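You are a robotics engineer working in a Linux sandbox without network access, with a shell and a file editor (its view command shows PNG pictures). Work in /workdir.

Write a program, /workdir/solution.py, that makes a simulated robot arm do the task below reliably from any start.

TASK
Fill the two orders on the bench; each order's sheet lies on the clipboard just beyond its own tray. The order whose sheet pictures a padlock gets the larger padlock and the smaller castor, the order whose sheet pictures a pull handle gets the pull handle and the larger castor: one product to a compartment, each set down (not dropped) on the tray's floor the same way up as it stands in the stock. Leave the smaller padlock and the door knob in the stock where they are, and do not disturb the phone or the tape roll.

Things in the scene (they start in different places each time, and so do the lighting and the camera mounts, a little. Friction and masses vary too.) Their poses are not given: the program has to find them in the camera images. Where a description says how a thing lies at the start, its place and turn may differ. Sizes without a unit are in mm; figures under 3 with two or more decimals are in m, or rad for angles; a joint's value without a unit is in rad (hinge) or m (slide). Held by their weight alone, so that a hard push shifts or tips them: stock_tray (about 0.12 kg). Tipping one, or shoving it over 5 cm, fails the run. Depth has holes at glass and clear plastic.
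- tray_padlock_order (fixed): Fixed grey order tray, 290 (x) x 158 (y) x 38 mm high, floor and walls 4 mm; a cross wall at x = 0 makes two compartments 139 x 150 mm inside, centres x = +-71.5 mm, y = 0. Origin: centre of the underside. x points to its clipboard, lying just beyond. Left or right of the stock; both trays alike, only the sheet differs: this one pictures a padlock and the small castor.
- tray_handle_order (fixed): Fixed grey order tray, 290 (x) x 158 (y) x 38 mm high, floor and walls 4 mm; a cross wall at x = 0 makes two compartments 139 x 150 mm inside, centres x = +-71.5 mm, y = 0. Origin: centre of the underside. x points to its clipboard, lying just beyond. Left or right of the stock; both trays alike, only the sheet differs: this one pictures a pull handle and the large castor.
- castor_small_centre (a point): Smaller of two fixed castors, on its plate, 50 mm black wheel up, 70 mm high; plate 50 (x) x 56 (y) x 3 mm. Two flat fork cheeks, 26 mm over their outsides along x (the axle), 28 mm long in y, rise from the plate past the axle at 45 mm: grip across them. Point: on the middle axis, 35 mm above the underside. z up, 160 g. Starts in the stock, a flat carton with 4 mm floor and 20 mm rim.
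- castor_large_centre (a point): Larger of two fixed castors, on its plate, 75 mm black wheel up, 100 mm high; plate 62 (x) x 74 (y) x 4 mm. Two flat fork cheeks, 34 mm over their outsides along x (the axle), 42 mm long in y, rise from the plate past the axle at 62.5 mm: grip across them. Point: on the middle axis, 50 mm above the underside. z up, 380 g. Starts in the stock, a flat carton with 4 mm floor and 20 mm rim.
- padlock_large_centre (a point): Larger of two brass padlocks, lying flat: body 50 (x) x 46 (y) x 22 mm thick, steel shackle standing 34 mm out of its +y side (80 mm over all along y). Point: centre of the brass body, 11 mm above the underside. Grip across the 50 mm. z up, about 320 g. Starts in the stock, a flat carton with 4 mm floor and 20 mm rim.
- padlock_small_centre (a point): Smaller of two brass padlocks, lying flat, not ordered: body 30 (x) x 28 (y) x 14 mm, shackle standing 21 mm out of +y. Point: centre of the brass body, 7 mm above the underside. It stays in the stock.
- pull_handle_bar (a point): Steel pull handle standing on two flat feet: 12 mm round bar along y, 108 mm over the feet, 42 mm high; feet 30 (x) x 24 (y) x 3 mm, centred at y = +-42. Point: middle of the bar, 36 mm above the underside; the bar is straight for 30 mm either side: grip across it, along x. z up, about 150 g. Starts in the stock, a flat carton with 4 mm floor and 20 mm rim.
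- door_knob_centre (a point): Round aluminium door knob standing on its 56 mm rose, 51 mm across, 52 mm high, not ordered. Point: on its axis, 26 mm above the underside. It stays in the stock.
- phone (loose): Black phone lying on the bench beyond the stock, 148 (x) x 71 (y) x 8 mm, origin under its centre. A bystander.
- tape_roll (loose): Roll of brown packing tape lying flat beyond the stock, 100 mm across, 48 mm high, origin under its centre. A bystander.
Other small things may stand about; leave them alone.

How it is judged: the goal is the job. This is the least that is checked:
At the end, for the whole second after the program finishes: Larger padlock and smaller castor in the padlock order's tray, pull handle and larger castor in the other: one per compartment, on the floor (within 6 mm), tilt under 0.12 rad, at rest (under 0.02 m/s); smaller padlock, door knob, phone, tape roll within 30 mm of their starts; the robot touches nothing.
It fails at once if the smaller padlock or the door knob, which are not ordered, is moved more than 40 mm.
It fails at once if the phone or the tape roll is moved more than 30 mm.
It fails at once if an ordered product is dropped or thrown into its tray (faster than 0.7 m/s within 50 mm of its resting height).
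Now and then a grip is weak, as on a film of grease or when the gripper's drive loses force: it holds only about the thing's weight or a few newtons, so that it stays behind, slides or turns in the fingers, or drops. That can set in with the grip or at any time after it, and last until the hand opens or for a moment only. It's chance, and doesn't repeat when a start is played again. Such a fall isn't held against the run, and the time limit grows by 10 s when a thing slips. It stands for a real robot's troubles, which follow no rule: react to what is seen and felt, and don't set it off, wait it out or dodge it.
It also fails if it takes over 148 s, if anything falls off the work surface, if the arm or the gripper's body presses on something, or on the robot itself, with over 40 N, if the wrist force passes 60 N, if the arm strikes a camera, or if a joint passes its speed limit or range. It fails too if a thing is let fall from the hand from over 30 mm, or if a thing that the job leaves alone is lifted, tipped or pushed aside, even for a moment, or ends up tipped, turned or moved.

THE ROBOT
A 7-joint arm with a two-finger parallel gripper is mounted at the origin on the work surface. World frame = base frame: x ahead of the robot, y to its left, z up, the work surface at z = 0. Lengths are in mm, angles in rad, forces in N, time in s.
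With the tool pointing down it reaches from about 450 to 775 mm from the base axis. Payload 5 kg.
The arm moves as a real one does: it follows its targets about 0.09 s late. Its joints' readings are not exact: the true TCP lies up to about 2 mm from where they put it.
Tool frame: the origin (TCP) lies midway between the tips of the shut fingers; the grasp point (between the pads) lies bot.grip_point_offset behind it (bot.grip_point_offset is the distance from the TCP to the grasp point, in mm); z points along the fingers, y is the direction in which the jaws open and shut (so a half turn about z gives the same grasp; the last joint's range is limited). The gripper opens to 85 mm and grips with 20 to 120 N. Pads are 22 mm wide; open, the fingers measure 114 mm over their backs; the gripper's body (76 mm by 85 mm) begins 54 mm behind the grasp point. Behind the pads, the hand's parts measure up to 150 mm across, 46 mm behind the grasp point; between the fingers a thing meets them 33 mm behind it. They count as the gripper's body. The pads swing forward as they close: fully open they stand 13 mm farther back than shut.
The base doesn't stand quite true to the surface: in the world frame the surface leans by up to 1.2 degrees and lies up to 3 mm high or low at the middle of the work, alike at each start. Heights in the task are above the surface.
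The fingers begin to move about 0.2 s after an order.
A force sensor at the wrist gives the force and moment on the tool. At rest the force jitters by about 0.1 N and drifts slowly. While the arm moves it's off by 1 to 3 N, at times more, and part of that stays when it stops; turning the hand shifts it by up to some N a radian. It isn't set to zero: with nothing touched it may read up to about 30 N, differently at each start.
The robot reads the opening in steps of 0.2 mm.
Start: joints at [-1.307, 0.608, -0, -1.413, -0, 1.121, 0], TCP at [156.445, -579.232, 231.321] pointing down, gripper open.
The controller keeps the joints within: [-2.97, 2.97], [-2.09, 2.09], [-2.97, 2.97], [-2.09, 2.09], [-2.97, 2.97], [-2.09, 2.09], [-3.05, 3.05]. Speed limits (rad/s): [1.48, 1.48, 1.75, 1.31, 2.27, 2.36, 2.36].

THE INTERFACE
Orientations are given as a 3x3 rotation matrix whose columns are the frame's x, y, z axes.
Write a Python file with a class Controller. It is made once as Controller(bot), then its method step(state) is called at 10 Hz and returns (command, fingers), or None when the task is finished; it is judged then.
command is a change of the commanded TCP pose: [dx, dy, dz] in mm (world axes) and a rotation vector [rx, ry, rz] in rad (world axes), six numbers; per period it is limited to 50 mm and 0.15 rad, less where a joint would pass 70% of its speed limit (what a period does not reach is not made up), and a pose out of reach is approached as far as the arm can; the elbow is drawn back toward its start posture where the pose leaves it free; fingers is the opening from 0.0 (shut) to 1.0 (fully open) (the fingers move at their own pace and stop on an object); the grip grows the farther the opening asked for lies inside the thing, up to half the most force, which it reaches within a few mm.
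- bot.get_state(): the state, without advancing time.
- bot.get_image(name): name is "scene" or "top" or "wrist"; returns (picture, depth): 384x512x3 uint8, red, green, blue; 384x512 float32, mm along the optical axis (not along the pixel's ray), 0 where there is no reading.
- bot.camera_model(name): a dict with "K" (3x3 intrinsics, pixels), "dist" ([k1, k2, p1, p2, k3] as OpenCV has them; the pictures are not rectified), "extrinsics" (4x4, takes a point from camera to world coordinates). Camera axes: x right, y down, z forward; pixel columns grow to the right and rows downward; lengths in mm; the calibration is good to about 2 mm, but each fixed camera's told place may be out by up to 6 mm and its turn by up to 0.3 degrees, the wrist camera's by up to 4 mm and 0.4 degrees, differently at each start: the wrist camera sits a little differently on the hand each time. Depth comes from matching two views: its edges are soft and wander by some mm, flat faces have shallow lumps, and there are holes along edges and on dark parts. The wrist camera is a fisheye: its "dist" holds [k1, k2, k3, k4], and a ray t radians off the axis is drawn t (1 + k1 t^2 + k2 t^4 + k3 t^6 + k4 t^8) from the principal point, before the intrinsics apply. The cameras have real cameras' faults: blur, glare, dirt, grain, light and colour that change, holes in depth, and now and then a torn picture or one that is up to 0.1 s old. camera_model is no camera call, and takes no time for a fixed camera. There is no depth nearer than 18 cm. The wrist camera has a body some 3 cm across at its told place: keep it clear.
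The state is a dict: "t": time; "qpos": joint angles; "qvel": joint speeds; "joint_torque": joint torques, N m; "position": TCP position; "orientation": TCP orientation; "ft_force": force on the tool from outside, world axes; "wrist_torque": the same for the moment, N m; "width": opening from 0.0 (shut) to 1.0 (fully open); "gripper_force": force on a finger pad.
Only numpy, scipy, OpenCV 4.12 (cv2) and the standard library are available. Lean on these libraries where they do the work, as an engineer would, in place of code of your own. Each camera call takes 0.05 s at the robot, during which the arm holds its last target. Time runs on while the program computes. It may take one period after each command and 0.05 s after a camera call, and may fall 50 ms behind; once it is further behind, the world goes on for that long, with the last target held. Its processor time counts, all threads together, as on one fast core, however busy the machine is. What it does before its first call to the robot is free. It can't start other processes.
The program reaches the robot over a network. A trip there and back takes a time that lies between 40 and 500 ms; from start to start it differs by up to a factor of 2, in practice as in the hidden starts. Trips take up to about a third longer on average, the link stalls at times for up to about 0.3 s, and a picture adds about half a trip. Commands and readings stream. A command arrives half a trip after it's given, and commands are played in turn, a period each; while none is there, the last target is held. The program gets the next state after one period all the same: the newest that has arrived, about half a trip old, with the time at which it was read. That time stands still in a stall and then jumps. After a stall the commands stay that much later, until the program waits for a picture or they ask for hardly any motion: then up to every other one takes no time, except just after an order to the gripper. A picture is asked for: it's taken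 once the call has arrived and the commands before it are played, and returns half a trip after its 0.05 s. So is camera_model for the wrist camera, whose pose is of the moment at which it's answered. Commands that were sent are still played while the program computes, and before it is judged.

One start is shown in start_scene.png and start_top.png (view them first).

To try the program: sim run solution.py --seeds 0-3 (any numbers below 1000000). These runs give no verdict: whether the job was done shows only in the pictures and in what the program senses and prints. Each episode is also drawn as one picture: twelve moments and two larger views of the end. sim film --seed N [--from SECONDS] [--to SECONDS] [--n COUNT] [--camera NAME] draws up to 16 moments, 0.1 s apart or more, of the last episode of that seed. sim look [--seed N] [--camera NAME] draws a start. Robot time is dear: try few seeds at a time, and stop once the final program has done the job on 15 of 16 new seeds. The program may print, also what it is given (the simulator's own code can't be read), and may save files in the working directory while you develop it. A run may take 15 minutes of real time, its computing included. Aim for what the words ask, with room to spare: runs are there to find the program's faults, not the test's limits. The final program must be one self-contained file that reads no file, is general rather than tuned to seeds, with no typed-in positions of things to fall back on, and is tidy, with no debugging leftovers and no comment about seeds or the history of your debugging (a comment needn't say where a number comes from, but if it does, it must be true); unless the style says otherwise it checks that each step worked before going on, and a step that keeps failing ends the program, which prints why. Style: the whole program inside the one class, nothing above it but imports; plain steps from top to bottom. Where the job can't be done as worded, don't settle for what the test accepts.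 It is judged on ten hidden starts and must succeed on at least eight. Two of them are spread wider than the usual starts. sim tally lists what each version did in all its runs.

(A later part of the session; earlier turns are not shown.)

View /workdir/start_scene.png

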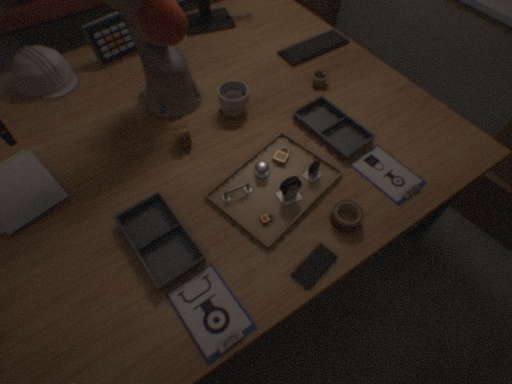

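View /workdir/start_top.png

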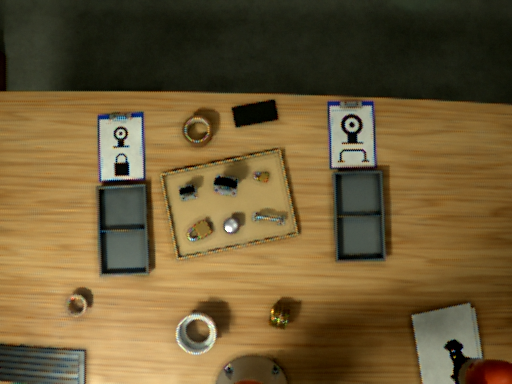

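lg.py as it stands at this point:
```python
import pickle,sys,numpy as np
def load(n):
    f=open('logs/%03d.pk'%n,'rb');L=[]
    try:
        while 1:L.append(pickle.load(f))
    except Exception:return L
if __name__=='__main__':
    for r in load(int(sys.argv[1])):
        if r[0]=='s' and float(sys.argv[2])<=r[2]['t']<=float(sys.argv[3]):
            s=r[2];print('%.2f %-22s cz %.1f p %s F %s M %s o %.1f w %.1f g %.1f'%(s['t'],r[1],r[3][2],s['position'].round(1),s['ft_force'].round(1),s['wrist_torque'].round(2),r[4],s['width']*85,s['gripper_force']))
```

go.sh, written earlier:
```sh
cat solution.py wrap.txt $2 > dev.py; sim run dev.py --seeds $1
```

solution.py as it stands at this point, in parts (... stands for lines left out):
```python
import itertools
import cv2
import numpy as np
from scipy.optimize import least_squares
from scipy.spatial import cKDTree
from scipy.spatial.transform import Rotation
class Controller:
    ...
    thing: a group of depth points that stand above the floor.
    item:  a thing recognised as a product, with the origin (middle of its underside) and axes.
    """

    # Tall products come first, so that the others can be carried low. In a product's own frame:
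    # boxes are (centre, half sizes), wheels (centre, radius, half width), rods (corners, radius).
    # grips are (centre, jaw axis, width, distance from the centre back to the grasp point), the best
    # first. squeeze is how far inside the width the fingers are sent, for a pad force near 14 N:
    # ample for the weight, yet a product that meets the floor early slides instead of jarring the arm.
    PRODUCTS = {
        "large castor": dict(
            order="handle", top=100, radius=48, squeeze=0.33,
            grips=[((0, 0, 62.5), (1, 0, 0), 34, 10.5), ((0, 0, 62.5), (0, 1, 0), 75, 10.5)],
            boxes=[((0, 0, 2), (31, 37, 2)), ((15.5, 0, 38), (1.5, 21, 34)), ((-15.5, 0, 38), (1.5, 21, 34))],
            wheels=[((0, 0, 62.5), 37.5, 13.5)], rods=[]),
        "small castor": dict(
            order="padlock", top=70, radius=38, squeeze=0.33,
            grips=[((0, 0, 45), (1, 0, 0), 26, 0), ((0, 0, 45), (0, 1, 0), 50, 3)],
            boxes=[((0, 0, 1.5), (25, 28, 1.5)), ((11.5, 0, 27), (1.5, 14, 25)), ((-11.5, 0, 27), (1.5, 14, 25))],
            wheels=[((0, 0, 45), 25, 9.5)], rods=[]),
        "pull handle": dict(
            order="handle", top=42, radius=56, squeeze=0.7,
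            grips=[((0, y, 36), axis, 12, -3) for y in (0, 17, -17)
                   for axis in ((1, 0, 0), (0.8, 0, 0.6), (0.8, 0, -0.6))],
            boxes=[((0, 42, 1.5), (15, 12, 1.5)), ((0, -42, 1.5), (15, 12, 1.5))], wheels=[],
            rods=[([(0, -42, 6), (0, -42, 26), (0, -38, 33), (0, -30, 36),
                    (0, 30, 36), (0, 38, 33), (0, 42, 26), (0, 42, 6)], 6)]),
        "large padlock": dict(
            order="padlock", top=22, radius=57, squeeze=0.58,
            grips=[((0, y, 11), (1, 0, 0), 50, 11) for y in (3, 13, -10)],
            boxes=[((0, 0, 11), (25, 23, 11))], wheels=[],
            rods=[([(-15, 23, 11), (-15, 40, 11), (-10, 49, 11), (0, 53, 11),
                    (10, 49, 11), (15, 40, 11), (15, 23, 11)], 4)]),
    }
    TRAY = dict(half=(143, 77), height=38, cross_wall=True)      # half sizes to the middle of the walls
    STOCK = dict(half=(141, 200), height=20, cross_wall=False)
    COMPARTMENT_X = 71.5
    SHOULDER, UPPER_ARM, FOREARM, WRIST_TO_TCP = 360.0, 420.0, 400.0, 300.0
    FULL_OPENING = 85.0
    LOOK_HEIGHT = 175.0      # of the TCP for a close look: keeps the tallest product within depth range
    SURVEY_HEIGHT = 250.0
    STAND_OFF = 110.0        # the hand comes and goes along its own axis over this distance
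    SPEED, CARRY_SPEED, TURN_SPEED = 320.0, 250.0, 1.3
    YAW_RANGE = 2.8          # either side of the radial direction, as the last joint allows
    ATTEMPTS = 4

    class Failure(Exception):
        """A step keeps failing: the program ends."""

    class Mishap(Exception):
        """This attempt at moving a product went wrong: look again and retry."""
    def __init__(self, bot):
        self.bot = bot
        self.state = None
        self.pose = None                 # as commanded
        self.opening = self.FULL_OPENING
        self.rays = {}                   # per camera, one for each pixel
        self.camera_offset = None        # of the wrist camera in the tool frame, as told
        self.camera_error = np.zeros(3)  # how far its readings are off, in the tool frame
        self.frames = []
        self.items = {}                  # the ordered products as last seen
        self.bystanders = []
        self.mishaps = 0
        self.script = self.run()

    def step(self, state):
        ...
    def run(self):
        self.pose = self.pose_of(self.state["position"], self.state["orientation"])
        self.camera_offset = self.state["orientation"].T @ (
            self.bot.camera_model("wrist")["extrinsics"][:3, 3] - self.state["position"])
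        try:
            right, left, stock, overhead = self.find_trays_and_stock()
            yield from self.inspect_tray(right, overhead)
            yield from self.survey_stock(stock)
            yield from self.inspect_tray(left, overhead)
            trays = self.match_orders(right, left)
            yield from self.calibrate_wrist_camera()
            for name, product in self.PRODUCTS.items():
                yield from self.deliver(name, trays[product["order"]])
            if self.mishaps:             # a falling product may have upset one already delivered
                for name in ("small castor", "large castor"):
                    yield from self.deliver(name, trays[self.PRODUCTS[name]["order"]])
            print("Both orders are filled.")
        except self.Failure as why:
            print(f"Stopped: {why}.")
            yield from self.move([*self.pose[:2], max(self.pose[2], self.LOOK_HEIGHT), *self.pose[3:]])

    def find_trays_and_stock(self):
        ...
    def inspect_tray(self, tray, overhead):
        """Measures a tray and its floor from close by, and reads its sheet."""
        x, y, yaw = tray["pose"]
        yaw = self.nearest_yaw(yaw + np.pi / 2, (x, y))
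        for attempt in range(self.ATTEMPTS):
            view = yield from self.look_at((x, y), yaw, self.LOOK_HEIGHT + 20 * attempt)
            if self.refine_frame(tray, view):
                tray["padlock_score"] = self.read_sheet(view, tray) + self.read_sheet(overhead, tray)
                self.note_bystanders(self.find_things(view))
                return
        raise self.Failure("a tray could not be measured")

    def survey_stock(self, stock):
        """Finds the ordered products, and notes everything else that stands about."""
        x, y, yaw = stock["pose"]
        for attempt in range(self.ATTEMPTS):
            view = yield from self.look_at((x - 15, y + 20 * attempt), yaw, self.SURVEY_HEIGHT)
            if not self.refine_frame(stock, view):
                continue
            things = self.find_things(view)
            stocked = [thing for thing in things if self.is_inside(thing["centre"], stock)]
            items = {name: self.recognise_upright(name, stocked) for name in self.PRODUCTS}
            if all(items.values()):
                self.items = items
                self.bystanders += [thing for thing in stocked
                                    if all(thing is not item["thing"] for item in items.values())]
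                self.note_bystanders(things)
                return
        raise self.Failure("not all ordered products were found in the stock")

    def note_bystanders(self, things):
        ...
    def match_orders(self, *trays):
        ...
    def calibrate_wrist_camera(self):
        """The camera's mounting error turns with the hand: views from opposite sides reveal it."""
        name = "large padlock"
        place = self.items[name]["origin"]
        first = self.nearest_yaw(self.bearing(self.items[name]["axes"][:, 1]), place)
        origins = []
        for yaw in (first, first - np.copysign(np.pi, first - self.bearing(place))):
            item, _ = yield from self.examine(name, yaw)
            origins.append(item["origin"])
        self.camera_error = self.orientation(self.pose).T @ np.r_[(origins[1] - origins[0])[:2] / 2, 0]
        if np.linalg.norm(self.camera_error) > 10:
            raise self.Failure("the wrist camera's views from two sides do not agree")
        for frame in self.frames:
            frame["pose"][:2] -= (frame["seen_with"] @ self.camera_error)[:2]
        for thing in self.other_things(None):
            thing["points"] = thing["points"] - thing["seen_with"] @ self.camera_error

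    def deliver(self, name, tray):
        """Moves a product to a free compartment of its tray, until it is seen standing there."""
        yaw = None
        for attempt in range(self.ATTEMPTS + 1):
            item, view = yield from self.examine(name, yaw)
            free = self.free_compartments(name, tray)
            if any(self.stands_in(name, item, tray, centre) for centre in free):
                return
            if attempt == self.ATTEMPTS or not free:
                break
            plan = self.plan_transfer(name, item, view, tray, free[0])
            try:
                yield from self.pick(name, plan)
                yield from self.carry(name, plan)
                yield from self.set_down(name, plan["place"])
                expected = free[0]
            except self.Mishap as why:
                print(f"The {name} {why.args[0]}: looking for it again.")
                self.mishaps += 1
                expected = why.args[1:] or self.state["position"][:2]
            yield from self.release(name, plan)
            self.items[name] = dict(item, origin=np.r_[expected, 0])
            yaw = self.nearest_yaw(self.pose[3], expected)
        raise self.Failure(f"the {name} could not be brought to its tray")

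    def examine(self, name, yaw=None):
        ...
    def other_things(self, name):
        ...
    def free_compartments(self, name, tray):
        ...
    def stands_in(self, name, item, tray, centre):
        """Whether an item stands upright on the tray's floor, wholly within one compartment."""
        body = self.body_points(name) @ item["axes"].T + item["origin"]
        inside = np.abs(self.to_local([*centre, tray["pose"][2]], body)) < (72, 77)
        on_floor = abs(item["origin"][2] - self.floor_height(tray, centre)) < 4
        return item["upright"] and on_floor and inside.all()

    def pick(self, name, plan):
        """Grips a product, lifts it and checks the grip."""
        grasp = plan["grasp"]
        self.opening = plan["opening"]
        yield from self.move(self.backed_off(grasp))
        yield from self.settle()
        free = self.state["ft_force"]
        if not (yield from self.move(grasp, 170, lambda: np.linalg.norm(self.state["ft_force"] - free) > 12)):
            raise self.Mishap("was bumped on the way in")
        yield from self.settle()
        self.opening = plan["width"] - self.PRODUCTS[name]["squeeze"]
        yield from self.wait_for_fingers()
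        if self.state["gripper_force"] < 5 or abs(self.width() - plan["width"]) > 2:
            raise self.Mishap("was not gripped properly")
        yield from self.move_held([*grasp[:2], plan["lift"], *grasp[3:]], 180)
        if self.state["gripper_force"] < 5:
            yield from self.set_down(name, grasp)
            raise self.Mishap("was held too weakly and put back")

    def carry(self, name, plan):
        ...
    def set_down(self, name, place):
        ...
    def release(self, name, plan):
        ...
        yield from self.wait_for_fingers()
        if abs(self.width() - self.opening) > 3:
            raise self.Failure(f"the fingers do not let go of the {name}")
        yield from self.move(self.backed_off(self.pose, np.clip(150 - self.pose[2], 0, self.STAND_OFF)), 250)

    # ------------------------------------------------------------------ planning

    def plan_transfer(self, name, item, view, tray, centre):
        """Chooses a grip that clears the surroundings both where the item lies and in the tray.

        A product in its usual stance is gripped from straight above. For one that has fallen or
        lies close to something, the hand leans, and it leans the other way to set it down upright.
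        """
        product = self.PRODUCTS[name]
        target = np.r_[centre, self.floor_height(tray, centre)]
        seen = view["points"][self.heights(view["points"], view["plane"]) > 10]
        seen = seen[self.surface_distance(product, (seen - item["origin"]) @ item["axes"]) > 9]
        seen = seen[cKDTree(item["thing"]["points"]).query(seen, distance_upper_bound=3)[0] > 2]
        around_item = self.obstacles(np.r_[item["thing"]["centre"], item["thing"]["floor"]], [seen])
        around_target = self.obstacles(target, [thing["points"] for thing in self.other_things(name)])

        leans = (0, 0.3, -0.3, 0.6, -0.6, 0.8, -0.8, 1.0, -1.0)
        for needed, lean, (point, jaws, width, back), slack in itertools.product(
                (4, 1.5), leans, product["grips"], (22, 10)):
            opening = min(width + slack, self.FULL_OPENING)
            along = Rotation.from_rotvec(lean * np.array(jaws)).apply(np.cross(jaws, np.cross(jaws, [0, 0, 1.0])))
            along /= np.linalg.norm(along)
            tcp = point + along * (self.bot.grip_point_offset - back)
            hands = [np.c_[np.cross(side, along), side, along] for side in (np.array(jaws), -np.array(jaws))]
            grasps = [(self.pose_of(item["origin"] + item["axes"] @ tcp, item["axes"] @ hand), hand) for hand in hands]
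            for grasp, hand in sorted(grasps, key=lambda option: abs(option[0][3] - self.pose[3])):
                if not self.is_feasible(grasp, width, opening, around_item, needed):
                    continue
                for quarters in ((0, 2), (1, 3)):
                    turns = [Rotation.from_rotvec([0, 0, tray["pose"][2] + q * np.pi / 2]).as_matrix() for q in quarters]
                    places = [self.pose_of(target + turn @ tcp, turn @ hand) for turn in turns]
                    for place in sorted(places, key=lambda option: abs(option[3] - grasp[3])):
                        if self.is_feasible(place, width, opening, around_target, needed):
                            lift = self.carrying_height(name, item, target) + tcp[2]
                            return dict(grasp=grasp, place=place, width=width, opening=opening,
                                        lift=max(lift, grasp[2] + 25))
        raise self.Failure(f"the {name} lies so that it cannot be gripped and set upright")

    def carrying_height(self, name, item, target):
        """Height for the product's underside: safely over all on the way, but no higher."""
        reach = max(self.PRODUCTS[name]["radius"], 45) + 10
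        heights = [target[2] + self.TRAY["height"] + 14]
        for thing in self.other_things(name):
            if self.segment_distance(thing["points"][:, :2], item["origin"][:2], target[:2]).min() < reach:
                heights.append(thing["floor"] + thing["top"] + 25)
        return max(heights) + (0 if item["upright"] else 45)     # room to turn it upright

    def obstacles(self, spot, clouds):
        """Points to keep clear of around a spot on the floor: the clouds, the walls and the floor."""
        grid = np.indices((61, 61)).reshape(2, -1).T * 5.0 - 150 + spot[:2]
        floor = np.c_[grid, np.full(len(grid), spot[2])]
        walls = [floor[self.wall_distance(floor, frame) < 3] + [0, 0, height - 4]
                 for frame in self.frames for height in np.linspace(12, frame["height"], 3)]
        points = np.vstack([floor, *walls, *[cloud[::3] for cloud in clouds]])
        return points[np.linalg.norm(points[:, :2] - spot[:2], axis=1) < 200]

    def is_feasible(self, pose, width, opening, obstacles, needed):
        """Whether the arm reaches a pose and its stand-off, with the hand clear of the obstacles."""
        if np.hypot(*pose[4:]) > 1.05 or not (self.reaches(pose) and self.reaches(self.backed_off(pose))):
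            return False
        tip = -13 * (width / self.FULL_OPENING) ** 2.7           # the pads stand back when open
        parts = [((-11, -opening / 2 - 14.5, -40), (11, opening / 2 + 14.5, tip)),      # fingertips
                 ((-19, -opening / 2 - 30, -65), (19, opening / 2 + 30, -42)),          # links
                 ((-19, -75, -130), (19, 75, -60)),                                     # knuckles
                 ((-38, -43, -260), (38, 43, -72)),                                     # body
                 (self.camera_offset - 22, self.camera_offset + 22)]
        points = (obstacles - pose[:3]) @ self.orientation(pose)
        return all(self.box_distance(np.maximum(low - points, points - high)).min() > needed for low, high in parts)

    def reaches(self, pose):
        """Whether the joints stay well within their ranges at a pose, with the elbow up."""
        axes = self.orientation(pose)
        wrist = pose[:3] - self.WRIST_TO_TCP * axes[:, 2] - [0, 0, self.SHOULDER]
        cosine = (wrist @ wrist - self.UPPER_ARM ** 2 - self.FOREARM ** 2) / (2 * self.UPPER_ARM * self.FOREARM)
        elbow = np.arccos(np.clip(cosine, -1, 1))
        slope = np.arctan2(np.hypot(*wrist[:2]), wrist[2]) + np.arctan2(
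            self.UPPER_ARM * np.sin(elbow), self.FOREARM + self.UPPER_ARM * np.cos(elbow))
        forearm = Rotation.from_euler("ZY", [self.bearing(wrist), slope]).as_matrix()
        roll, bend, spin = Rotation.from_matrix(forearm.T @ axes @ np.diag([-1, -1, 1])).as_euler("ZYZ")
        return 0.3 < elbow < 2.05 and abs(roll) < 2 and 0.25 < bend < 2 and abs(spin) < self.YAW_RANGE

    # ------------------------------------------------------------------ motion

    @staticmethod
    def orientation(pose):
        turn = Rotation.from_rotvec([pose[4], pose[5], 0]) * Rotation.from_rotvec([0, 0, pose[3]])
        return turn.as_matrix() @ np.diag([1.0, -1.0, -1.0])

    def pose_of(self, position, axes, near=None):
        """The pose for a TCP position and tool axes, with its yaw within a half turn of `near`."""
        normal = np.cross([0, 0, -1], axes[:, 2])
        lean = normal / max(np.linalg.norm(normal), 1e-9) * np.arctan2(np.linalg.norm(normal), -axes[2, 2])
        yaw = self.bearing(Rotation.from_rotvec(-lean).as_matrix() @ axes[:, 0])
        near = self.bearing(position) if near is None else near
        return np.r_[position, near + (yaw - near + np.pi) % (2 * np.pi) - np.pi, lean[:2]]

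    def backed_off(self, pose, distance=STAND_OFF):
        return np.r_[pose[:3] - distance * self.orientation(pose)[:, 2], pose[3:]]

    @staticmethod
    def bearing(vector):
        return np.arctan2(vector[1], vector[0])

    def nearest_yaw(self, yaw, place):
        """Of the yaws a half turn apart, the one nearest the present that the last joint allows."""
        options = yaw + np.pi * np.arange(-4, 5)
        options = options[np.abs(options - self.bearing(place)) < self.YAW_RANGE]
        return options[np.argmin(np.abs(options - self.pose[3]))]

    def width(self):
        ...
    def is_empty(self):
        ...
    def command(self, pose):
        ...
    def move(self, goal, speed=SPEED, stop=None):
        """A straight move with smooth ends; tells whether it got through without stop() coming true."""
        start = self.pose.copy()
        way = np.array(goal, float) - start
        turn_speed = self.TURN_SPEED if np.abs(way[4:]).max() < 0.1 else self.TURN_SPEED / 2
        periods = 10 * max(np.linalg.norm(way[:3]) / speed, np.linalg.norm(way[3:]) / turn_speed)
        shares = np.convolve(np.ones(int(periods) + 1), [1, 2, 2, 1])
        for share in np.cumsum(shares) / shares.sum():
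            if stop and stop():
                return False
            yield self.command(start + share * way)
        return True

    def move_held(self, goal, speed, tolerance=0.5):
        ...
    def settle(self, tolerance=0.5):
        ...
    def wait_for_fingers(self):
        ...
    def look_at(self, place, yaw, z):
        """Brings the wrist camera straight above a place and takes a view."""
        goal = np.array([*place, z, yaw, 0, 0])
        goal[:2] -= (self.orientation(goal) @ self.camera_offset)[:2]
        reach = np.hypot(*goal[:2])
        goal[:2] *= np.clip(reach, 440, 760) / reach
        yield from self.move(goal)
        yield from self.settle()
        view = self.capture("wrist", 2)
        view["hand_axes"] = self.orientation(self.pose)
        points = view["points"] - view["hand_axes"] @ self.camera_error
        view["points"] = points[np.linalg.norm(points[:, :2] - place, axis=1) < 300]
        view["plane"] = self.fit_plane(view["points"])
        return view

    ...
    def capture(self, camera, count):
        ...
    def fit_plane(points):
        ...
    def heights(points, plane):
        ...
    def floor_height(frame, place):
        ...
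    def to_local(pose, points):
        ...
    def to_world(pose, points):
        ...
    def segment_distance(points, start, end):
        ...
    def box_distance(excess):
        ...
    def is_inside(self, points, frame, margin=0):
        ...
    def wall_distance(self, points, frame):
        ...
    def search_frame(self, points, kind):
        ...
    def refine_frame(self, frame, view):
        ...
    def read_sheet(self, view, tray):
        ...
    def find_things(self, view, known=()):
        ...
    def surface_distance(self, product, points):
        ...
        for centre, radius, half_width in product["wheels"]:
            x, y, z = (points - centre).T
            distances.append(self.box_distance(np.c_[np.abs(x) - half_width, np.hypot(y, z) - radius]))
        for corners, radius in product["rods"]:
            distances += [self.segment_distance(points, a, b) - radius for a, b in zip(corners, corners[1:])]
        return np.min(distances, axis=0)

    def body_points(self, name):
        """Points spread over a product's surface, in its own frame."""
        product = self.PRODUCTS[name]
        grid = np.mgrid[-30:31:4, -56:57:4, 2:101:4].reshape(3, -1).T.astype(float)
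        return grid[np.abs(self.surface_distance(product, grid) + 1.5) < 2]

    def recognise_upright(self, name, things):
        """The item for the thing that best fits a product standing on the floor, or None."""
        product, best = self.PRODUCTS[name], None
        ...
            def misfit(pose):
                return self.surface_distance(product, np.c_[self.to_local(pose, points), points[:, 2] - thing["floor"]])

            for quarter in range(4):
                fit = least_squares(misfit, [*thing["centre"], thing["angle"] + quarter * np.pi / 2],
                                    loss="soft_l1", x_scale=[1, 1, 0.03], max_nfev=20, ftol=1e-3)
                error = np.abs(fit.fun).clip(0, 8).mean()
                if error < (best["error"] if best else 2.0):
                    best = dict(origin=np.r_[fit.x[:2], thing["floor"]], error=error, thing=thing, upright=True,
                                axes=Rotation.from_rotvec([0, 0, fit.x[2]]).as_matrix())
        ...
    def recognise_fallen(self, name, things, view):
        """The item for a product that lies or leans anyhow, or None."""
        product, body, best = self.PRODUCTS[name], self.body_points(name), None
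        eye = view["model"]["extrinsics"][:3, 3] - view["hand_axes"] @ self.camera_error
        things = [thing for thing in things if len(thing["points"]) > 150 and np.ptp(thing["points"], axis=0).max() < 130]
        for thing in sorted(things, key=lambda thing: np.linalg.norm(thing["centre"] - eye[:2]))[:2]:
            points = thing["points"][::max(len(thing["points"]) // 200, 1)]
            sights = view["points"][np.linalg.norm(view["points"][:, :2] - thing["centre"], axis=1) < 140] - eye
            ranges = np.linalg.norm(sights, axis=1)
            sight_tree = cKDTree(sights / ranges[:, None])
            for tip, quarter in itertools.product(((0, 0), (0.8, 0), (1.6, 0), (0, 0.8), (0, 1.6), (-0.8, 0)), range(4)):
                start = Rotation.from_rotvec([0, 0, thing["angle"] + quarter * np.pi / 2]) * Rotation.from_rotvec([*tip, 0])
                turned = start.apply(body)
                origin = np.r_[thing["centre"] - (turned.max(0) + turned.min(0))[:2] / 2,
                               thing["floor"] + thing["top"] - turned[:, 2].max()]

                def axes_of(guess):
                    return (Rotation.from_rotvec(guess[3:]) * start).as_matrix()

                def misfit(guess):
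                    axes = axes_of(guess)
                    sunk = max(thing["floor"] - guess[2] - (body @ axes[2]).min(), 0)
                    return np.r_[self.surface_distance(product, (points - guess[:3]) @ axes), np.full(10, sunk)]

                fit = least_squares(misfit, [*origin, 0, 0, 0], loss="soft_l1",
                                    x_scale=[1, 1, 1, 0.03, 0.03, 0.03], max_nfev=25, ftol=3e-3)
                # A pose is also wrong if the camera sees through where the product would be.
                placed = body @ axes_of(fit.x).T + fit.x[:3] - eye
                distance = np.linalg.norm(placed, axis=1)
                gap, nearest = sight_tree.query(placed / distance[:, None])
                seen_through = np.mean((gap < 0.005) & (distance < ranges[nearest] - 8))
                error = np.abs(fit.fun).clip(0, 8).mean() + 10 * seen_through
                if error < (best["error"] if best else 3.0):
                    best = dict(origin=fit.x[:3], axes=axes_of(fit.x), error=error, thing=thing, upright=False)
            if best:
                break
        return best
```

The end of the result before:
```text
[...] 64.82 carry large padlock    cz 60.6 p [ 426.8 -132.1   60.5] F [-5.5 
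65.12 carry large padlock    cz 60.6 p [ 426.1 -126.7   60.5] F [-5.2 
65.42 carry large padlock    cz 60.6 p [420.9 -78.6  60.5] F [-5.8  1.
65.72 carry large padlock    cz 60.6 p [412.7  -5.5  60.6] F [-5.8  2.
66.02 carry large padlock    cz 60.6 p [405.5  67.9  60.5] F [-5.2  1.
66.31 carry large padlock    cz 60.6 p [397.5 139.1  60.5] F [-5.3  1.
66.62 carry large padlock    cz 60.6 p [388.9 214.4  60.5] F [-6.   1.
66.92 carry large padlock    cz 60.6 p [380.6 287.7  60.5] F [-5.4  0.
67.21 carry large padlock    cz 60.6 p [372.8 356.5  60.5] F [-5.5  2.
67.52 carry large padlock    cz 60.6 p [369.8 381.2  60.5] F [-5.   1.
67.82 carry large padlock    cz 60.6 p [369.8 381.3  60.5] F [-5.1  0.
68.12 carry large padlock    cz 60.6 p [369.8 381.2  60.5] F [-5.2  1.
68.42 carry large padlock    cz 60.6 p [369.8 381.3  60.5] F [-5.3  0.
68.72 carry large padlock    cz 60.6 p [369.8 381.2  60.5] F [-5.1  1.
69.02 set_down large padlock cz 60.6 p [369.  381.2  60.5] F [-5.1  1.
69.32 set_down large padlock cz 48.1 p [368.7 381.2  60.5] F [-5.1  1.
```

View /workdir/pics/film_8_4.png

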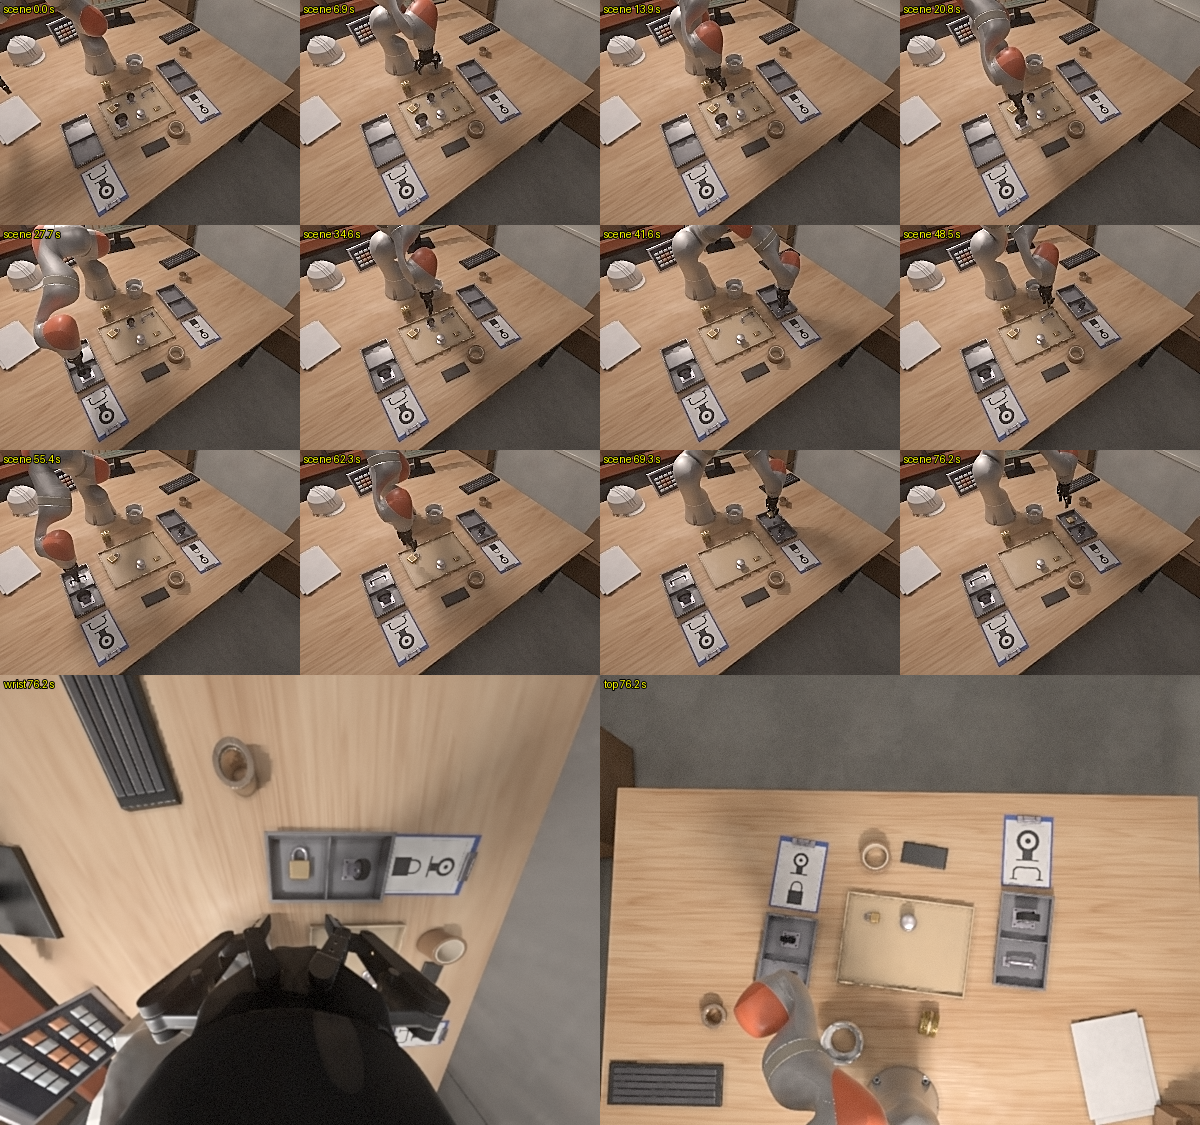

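```bash
cd /workdir; python3 - <<'E'
s=open('solution.py').read()
def rep(a,b,n=1):
    global s
    assert s.count(a)>=1,a
    s=s.replace(a,b)
rep("squeeze=0.33","squeeze=0.42");rep("squeeze=0.7,","squeeze=0.85,");rep("squeeze=0.58","squeeze=0.68")
rep("for a pad force near 14 N:\n    # ample for the weight, yet a product that meets the floor early slides instead of jarring the arm.","for about GRIP_FORCE.")
rep("    FULL_OPENING = 85.0\n","""    FULL_OPENING = 85.0
    GRIP_FORCE = 13.0        # ample for the weights, yet a product that lands early slides and does not jar the arm
    GRIP_STIFFNESS = 50.0    # N per mm that the opening asked for lies inside the product
    WEAK_GRIP = 4.0
    INNER_REACH = 425.0
""")
rep('["gripper_force"] < 5','["gripper_force"] < self.WEAK_GRIP')
rep('''put back")
''','''put back")
        self.opening += np.clip((self.state["gripper_force"] - self.GRIP_FORCE) / self.GRIP_STIFFNESS, -0.2, 0.3)
''')
rep('''            yield self.command(start + share * way)
''','''            pose = start + share * way
            pose[:2] *= max(nearest / np.hypot(*pose[:2]), 1)    # skirts what is too close to the base
            yield self.command(pose)
''')
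rep('''        shares = np.convolve''','''        nearest = min(self.INNER_REACH, np.hypot(*start[:2]), np.hypot(*goal[:2]))
        shares = np.convolve''')
rep("np.clip(reach, 440, 760)","np.clip(reach, self.INNER_REACH, 760)")
rep("elbow < 2.05","elbow < 2.08")
rep('["radius"], 45) + 10','["radius"], 45) + 15')
open('solution.py','w').write(s)
E
cat > sab.py <<'E'
import sys
print('SAB=',sys.argv[1])
print('''
_c=Controller.carry
def cc(s,name,plan):
    if name not in SAB: 
        yield from _c(s,name,plan); return
    dx,dy=SAB.pop(name); p=plan['place'].copy()
    tr=min(s.frames[:2],key=lambda f:np.linalg.norm(f['pose'][:2]-p[:2]))
    p[:2]+=s.to_world([0,0,tr['pose'][2]],(dx,-dy*np.sign(p[1])))
    yield from s.move_held([*p[:2],plan['lift'],*p[3:]],250)
    yield from s.move_held(p+[0,0,37,0,0,0],100)
    s.opening=85
    for i in range(12): yield s.command(s.pose)
    yield from s.move(s.pose+[0,0,50,0,0,0],100)
    raise s.Mishap('TEST')
Controller.carry=cc
''')
E
python3 sab.py "{'large castor':(0,100),'small castor':(0,58),'large padlock':(0,70)}" > x3.txt; bash go.sh 5 x3.txt
```

```text
seed 5: ran (60.87 s, 3.17 s of it while the program computed)
  peaks (forces smoothed over 0.04 s; joint_speed as a share of its limit): {'wrist_N': 28.44, 'joint_speed': 0.62}
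  printed:
    log 5
    0.0-3.4 inspect_tray  [ 566.08 -422.18   -0.07] sheet 0.99
    3.4-5.7 survey_stock  [566.86 -90.57  -0.11] z570 4.6
    5.7-8.1 inspect_tray  [563.43 313.09  -0.14] sheet -0.69
    8.1-10.7 examine large padlock [ 480.8 -214.5    5.2] x[ 1.  -0.1  0. ] z err 0.58 top 23.0
    10.7-14.3 examine large padlock [ 480.2 -218.     5. ] x[ 1.   -0.09  0.  ] z err 0.60 top 23.1
    8.1-14.3 calibrate_wrist_camera  [1.78 0.08 0.  ]
    14.3-16.0 examine large castor [ 630.9 -101.5    3.2] x[ 1.   -0.03 -0.  ] z err 0.94 top 99.8
    16.0-20.2 pick large castor w 34.2/56 g 24.8 [-1.6  0.   0. ]
    The large castor TEST: looking for it again.
    26.2-28.6 examine large castor [625.7 202.6  36.6] x[ 1.   -0.07 -0.01] z[-0.07 -1.    0.  ] err 1.30 top 74.5
    28.6-34.5 pick large castor w 33.7/56 g 11.6 [-1.64  0.77 -0.04]
    37.5-39.3 set_down large castor dz 3.2 g 16
    40.7-42.7 examine large castor [634.7 298.1   4.1] x[ 0.98 -0.2   0.  ] z err 0.94 top 99.9
    42.7-44.8 examine small castor [504.9  40.8   5.4] x[0.97 0.25 0.  ] z err 0.82 top 70.0
    44.8-48.8 pick small castor w 26.2/48 g 23.9 [1.82 0.   0.  ]
    The small castor TEST: looking for it again.
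    55.6-58.1 examine small castor [ 630.  -392.6   31.4] x[ 1.   -0.01  0.  ] z[-0.01 -1.   -0.1 ] err 1.10 top 54.8
    Stopped: the small castor lies so that it cannot be gripped and set upright.
seed 5 drawn, picture: /workdir/pics/film_9_5.png
1 run
```

```bash
cd /workdir; cat > rp.py <<'E'
import sys,pickle,numpy as np,importlib
from lg import load
def replay(n,src,hook=None):
    L=load(n);S=[r for r in L if r[0]=='s'];I=[r for r in L if r[0]=='i']
    class Bot:
        grip_point_offset=18.7;k=0;j=0
        def get_image(s,c): s.j+=1;return I[s.k][4][s.j-1]
        def camera_model(s,c):
            if s.j==0:
                E=np.eye(4);E[:3,3]=S[0][2]['position']+S[0][2]['orientation']@[65.64,1.95,-142];return dict(extrinsics=E)
            s.j=0;s.k+=1;return I[s.k-1][5]
    src=src.replace("open('logs/%03d.pk'%n,'wb')","open('/dev/null','wb')")
    g={};exec(src,g);C=g['Controller']
    if hook:hook(C)
    c=C(Bot())
    for r in S:
        if c.step(r[2]) is None:break
    return c
if __name__=='__main__':
    A=[]
    def hook(C):
        f=C.plan_transfer
        def p(s,*a):
            pickle.dump((dict((k,v) for k,v in vars(s).items() if k in('pose','camera_offset','camera_error','frames','items','bystanders')),a[0],a[1],{k:v for k,v in a[2].items() if k!='lens'},a[3],a[4]),open('d/plan_%s_%d.pk'%(sys.argv[1],len(A)),'wb'));A.append(1)
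            return f(s,*a)
        C.plan_transfer=p
    replay(int(sys.argv[1]),open('dev.py').read(),hook)
E
python3 rp.py 5 | tail -3; ls d
cat > pl.py <<'E'
import sys,pickle,numpy as np,time
from solution import Controller as C
np.set_printoptions(precision=2,suppress=True)
class B: grip_point_offset=18.7
v,*a=pickle.load(open(sys.argv[1],'rb'));c=C(B());vars(c).update(v)
f=c.is_feasible
def g(pose,w,o,ob,need):
    r=f(pose,w,o,ob,need)
    if len(sys.argv)>2 and need<2 and o-w<12 and np.hypot(*pose[4:])<1.1: print(pose,w,c.reaches(pose),c.reaches(c.backed_off(pose)),[n for n in(-8,-4,-2,0,1.5) if f(pose,w,o,ob,n)][-1:],r)
    return r
c.is_feasible=g;t=time.time()
try:print(c.plan_transfer(*a))
except Exception as e:print(e)
print(time.time()-t)
E
python3 pl.py d/plan_5_3.pk v; sim film --seed 5 --from 24 --to 41 --n 16 --camera scene
```

View /workdir/pics/film_9_5.png

```text
The small castor TEST: looking for it again.
55.6-58.1 examine small castor [ 630.  -392.6   31.4] x[ 1.   -0.01  0.  ] z[-0.01 -1.   -0.1 ] err 1.10 top 54.8
Stopped: the small castor lies so that it cannot be gripped and set upright.
p0.pk
p1.pk
plan_5_0.pk
plan_5_1.pk
plan_5_2.pk
plan_5_3.pk
q.pk
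[ 629.81 -421.07   18.03    1.57    1.07   -0.01] 26 False False [] False
[ 629.81 -421.07   18.03   -1.58    1.07   -0.01] 26 False False [] False
[ 629.8  -423.2    14.96    1.57    0.87   -0.01] 26 False False [] False
[ 629.8  -423.2    14.96   -1.58    0.87   -0.01] 26 False False [] False
[ 629.79 -425.89   12.37    1.56    0.67   -0.01] 26 False False [] False
[ 629.79 -425.89   12.37   -1.58    0.67   -0.01] 26 False False [] False
the small castor lies so that it cannot be gripped and set upright
0.02635979652404785
picture: /workdir/pics/part_1_5.png
```

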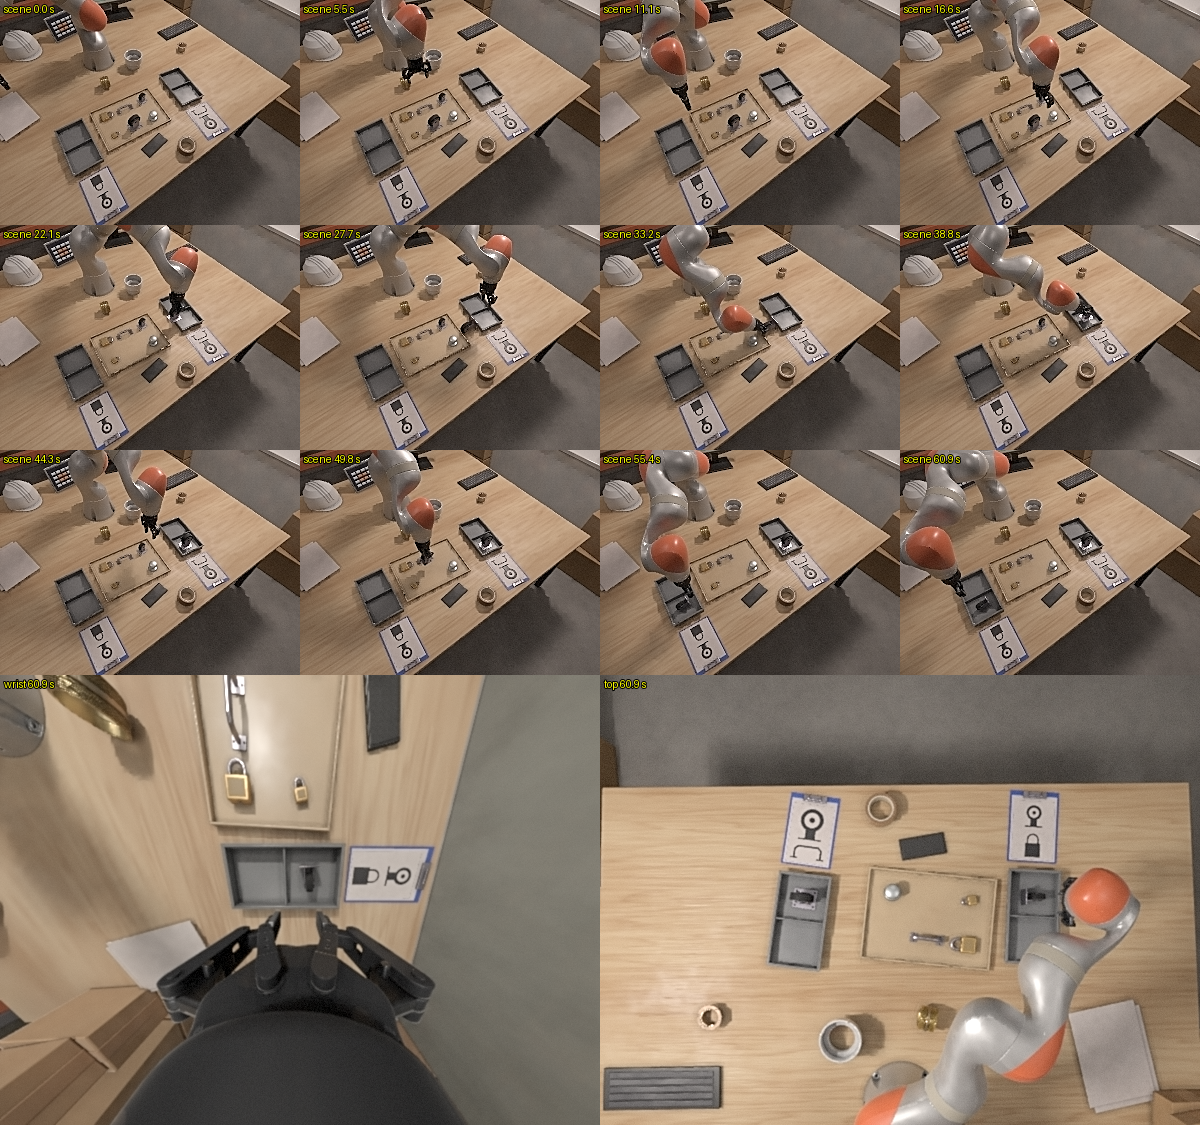

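```bash
cd /workdir; python3 - <<'E'
s=open('solution.py').read()
def rep(a,b):
    global s
    assert s.count(a)==1,a
    s=s.replace(a,b)
a=s.index('    def plan_transfer');b=s.index('    def obstacles')
s=s[:a]+'''    def plan_transfer(self, name, item, view, tray, centre):
        """Plans the product's way to a compartment.

        One that stands as usual is gripped from straight above. For one that has fallen the hand
        leans, and leans the other way to set it down upright; where there is no room or reach for
        that, it is first taken back to its place in the stock and laid there at a better turn.
        """
        seen = view["points"][self.heights(view["points"], view["plane"]) > 10]
        seen = seen[self.surface_distance(self.PRODUCTS[name], (seen - item["origin"]) @ item["axes"]) > 9]
        seen = seen[cKDTree(item["thing"]["points"]).query(seen, distance_upper_bound=3)[0] > 2]
        start = dict(item, obstacles=self.obstacles(np.r_[item["thing"]["centre"], item["thing"]["floor"]], [seen]))
        others = [thing["points"] for thing in self.other_things(name)]

        target = np.r_[centre, self.floor_height(tray, centre)]
        around = self.obstacles(target, others)
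        upright = [dict(origin=target, axes=self.turn(tray["pose"][2] + quarters * np.pi / 2), obstacles=around,
                        penalty=quarters % 2 * 10) for quarters in range(4)]    # best: lengthwise across the tray
        plan = self.choose_grip(name, start, upright)
        if plan:
            return plan

        home = self.homes[name]
        around = self.obstacles(home, others)
        for angle in np.pi / 4 * np.array([0, 1, -1, 2, -2, 3, -3, 4]):
            axes = self.turn(angle) @ item["axes"]
            body = self.bodies[name] @ axes.T
            origin = home - np.r_[(body.max(0) + body.min(0))[:2] / 2, body[:, 2].min() - 1.5]
            stop = dict(origin=origin, axes=axes, obstacles=around, penalty=0)
            plan = self.choose_grip(name, stop, upright, (5,)) and self.choose_grip(name, start, [stop])
            if plan:
                return plan
        raise self.Failure(f"the {name} lies so that it cannot be gripped and set upright")

    def choose_grip(self, name, start, ends, clearances=(4, 1.5)):
        """The first grip that is within reach and clear both at the start and at one of the ends, or None."""
        leans = (0, 0.3, -0.3, 0.6, -0.6, 0.8, -0.8, 1.0, -1.0, 1.3, -1.3, 1.6, -1.6)
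        for clearance, lean, (point, jaws, width, back), slack in itertools.product(
                clearances, leans, self.PRODUCTS[name]["grips"], (22, 10)):
            opening = min(width + slack, self.FULL_OPENING)
            sideways = np.cross(jaws, [0, 0, 1.0])
            along = np.cos(lean) * np.cross(jaws, sideways) + np.sin(lean) * sideways
            along /= np.linalg.norm(along)
            tcp = point + along * (self.bot.grip_point_offset - back)
            if (start["axes"] @ along)[2] > -0.5:
                continue
            if ((tcp - self.bodies[name]) @ along).max() > self.bot.grip_point_offset + self.GRIP_DEPTH:
                continue
            hands = [np.c_[np.cross(side, along), side, along] for side in (np.array(jaws), -np.array(jaws))]

            def pose_at(stance, hand):
                return self.pose_of(stance["origin"] + stance["axes"] @ tcp, stance["axes"] @ hand)

            for hand in sorted(hands, key=lambda hand: abs(pose_at(start, hand)[3] - self.pose[3])):
                grasp = pose_at(start, hand)
                if not self.is_feasible(grasp, width, opening, start["obstacles"], clearance):
                    continue
                for end in sorted(ends, key=lambda end: end["penalty"] + abs(pose_at(end, hand)[3] - grasp[3])):
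                    place = pose_at(end, hand)
                    if self.is_feasible(place, width, opening, end["obstacles"], clearance):
                        lift = max(self.carrying_height(name, start, end, tcp), grasp[2] + 25)
                        return dict(grasp=grasp, place=place, width=width, opening=opening, lift=lift)
        return None

    def carrying_height(self, name, start, end, tcp):
        """TCP height at which the product passes safely over all on the way, but no higher."""
        reach = max(self.PRODUCTS[name]["radius"], 45) + 15
        tops = [self.floor_height(frame, frame["pose"]) + frame["height"] + 14 for frame in self.frames]
        for thing in self.other_things(name):
            if self.segment_distance(thing["points"][:, :2], start["origin"][:2], end["origin"][:2]).min() < reach:
                tops.append(thing["floor"] + thing["top"] + 25)
        ups = [start["axes"][2], start["axes"][2] + end["axes"][2], end["axes"][2]]
        return max(tops) + max(((tcp - self.bodies[name]) @ up).max() / np.linalg.norm(up) for up in ups)

'''+s[b:]
rep('''        body = self.body_points(name) @''','''        body = self.bodies[name] @''')
rep('''self.PRODUCTS[name], self.body_points(name), None''','''self.PRODUCTS[name], self.bodies[name], None''')
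rep('''    def body_points(self, name):
        """Points spread over a product's surface, in its own frame."""
        product = self.PRODUCTS[name]
''','''    def body_points(self, product):
        """Points spread just under a product's surface, in its own frame."""
''')
rep('''        self.bystanders = []
''','''        self.homes = {}                  # where they stood in the stock
        self.bodies = {name: self.body_points(product) for name, product in self.PRODUCTS.items()}
        self.bystanders = []
''')
rep('''                self.items = items
''','''                self.items = items
                self.homes = {name: item["origin"] for name, item in items.items()}
''')
rep('''                expected = free[0]
''','''                expected = plan["place"][:2]
''')
rep('''    WEAK_GRIP = 4.0
''','''    WEAK_GRIP = 4.0
    GRIP_DEPTH = 29.0        # how far a product may reach into the hand beyond the grasp point
''')
rep('''    @staticmethod
    def bearing''','''    @staticmethod
    def turn(angle):
        return Rotation.from_rotvec([0, 0, angle]).as_matrix()

    @staticmethod
    def bearing''')
rep('''upright=True,
                                axes=Rotation.from_rotvec([0, 0, fit.x[2]]).as_matrix())''','''upright=True,
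                                axes=self.turn(fit.x[2]))''')
rep("-0.2, 0.3)","-0.2, 0.22)")
rep("    ATTEMPTS = 4","    ATTEMPTS = 5")
open('solution.py','w').write(s)
E
sed -i "s/^f=c.is_feasible/c.homes={n:np.array([505,41,5.]) for n in c.PRODUCTS}\nf=c.is_feasible/" pl.py
for i in 0 1 2 3; do python3 pl.py d/plan_5_$i.pk; done
python3 sab.py "{'small castor':(0,58),'large padlock':(0,70),'pull handle':(0,62)}" > x3.txt; bash go.sh 5 x3.txt
```

```text
{'grasp': array([ 630.94, -101.53,   57.51,   -1.6 ,    0.  ,    0.  ]), 'place': array([633.87, 301.12,  58.57,  -1.71,   0.  ,   0.  ]), 'width': 34, 'opening': 56, 'lift': np.float64(133.62575999083654)}
0.018831968307495117
{'grasp': array([622.01, 145.91,  30.83,  -1.64,   0.77,  -0.04]), 'place': array([634.71, 306.94,  61.06,   1.43,   0.79,  -0.11]), 'width': 34, 'opening': 56, 'lift': np.float64(117.44784297139279)}
0.022149085998535156
{'grasp': array([504.88,  40.83,  31.66,   1.82,   0.  ,   0.  ]), 'place': array([ 637.6, -425.7,   28.7,    1.5,    0. ,    0. ]), 'width': 26, 'opening': 48, 'lift': np.float64(97.20351859689397)}
0.016051769256591797
the small castor lies so that it cannot be gripped and set upright
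0.10917496681213379
seed 5: ran (47.45 s, 2.28 s of it while the program computed)
  peaks (forces smoothed over 0.04 s; joint_speed as a share of its limit): {'wrist_N': 5.63, 'joint_speed': 0.7}
  printed:
    log 6
    0.0-3.2 inspect_tray  [ 566.18 -422.04   -0.07] sheet 1.01
    3.2-5.5 survey_stock  [566.78 -91.2   -0.11] z570 4.6
    5.5-7.9 inspect_tray  [563.19 313.09  -0.14] sheet -0.69
    7.9-10.7 examine large padlock [ 479.6 -214.1    5.2] x[ 0.99 -0.15  0.  ] z err 0.60 top 23.1
    10.7-14.2 examine large padlock [ 478.7 -217.9    4.9] x[ 1.   -0.08  0.  ] z err 0.60 top 23.1
    7.9-14.2 calibrate_wrist_camera  [1.92 0.24 0.  ]
    14.2-15.9 examine large castor [ 630.2 -101.4    3.2] x[1.   0.01 0.  ] z err 1.02 top 99.8
    15.9-20.2 pick large castor w 33.7/56 g 10.5 [-1.56  0.    0.  ]
    22.4-24.9 set_down large castor dz -0.0 g 12
    26.2-27.0 examine large castor [635.8 301.    4.2] x[-0.99  0.11  0.  ] z err 1.15 top 99.7
    27.0-30.8 examine small castor [504.4  41.9   5.3] x[-0.98 -0.17  0.  ] z err 0.92 top 70.2
    30.8-35.1 pick small castor w 25.7/48 g 12.0 [-1.4  0.   0. ]
    The small castor TEST: looking for it again.
    42.0-44.6 examine small castor [ 643.6 -408.4   30.7] x[ 0.99 -0.13 -0.02] z[-0.13 -0.99 -0.08] err 1.06 top 54.4
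    Stopped: the small castor lies so that it cannot be gripped and set upright.
seed 5 drawn, picture: /workdir/pics/film_10_5.png
1 run
```

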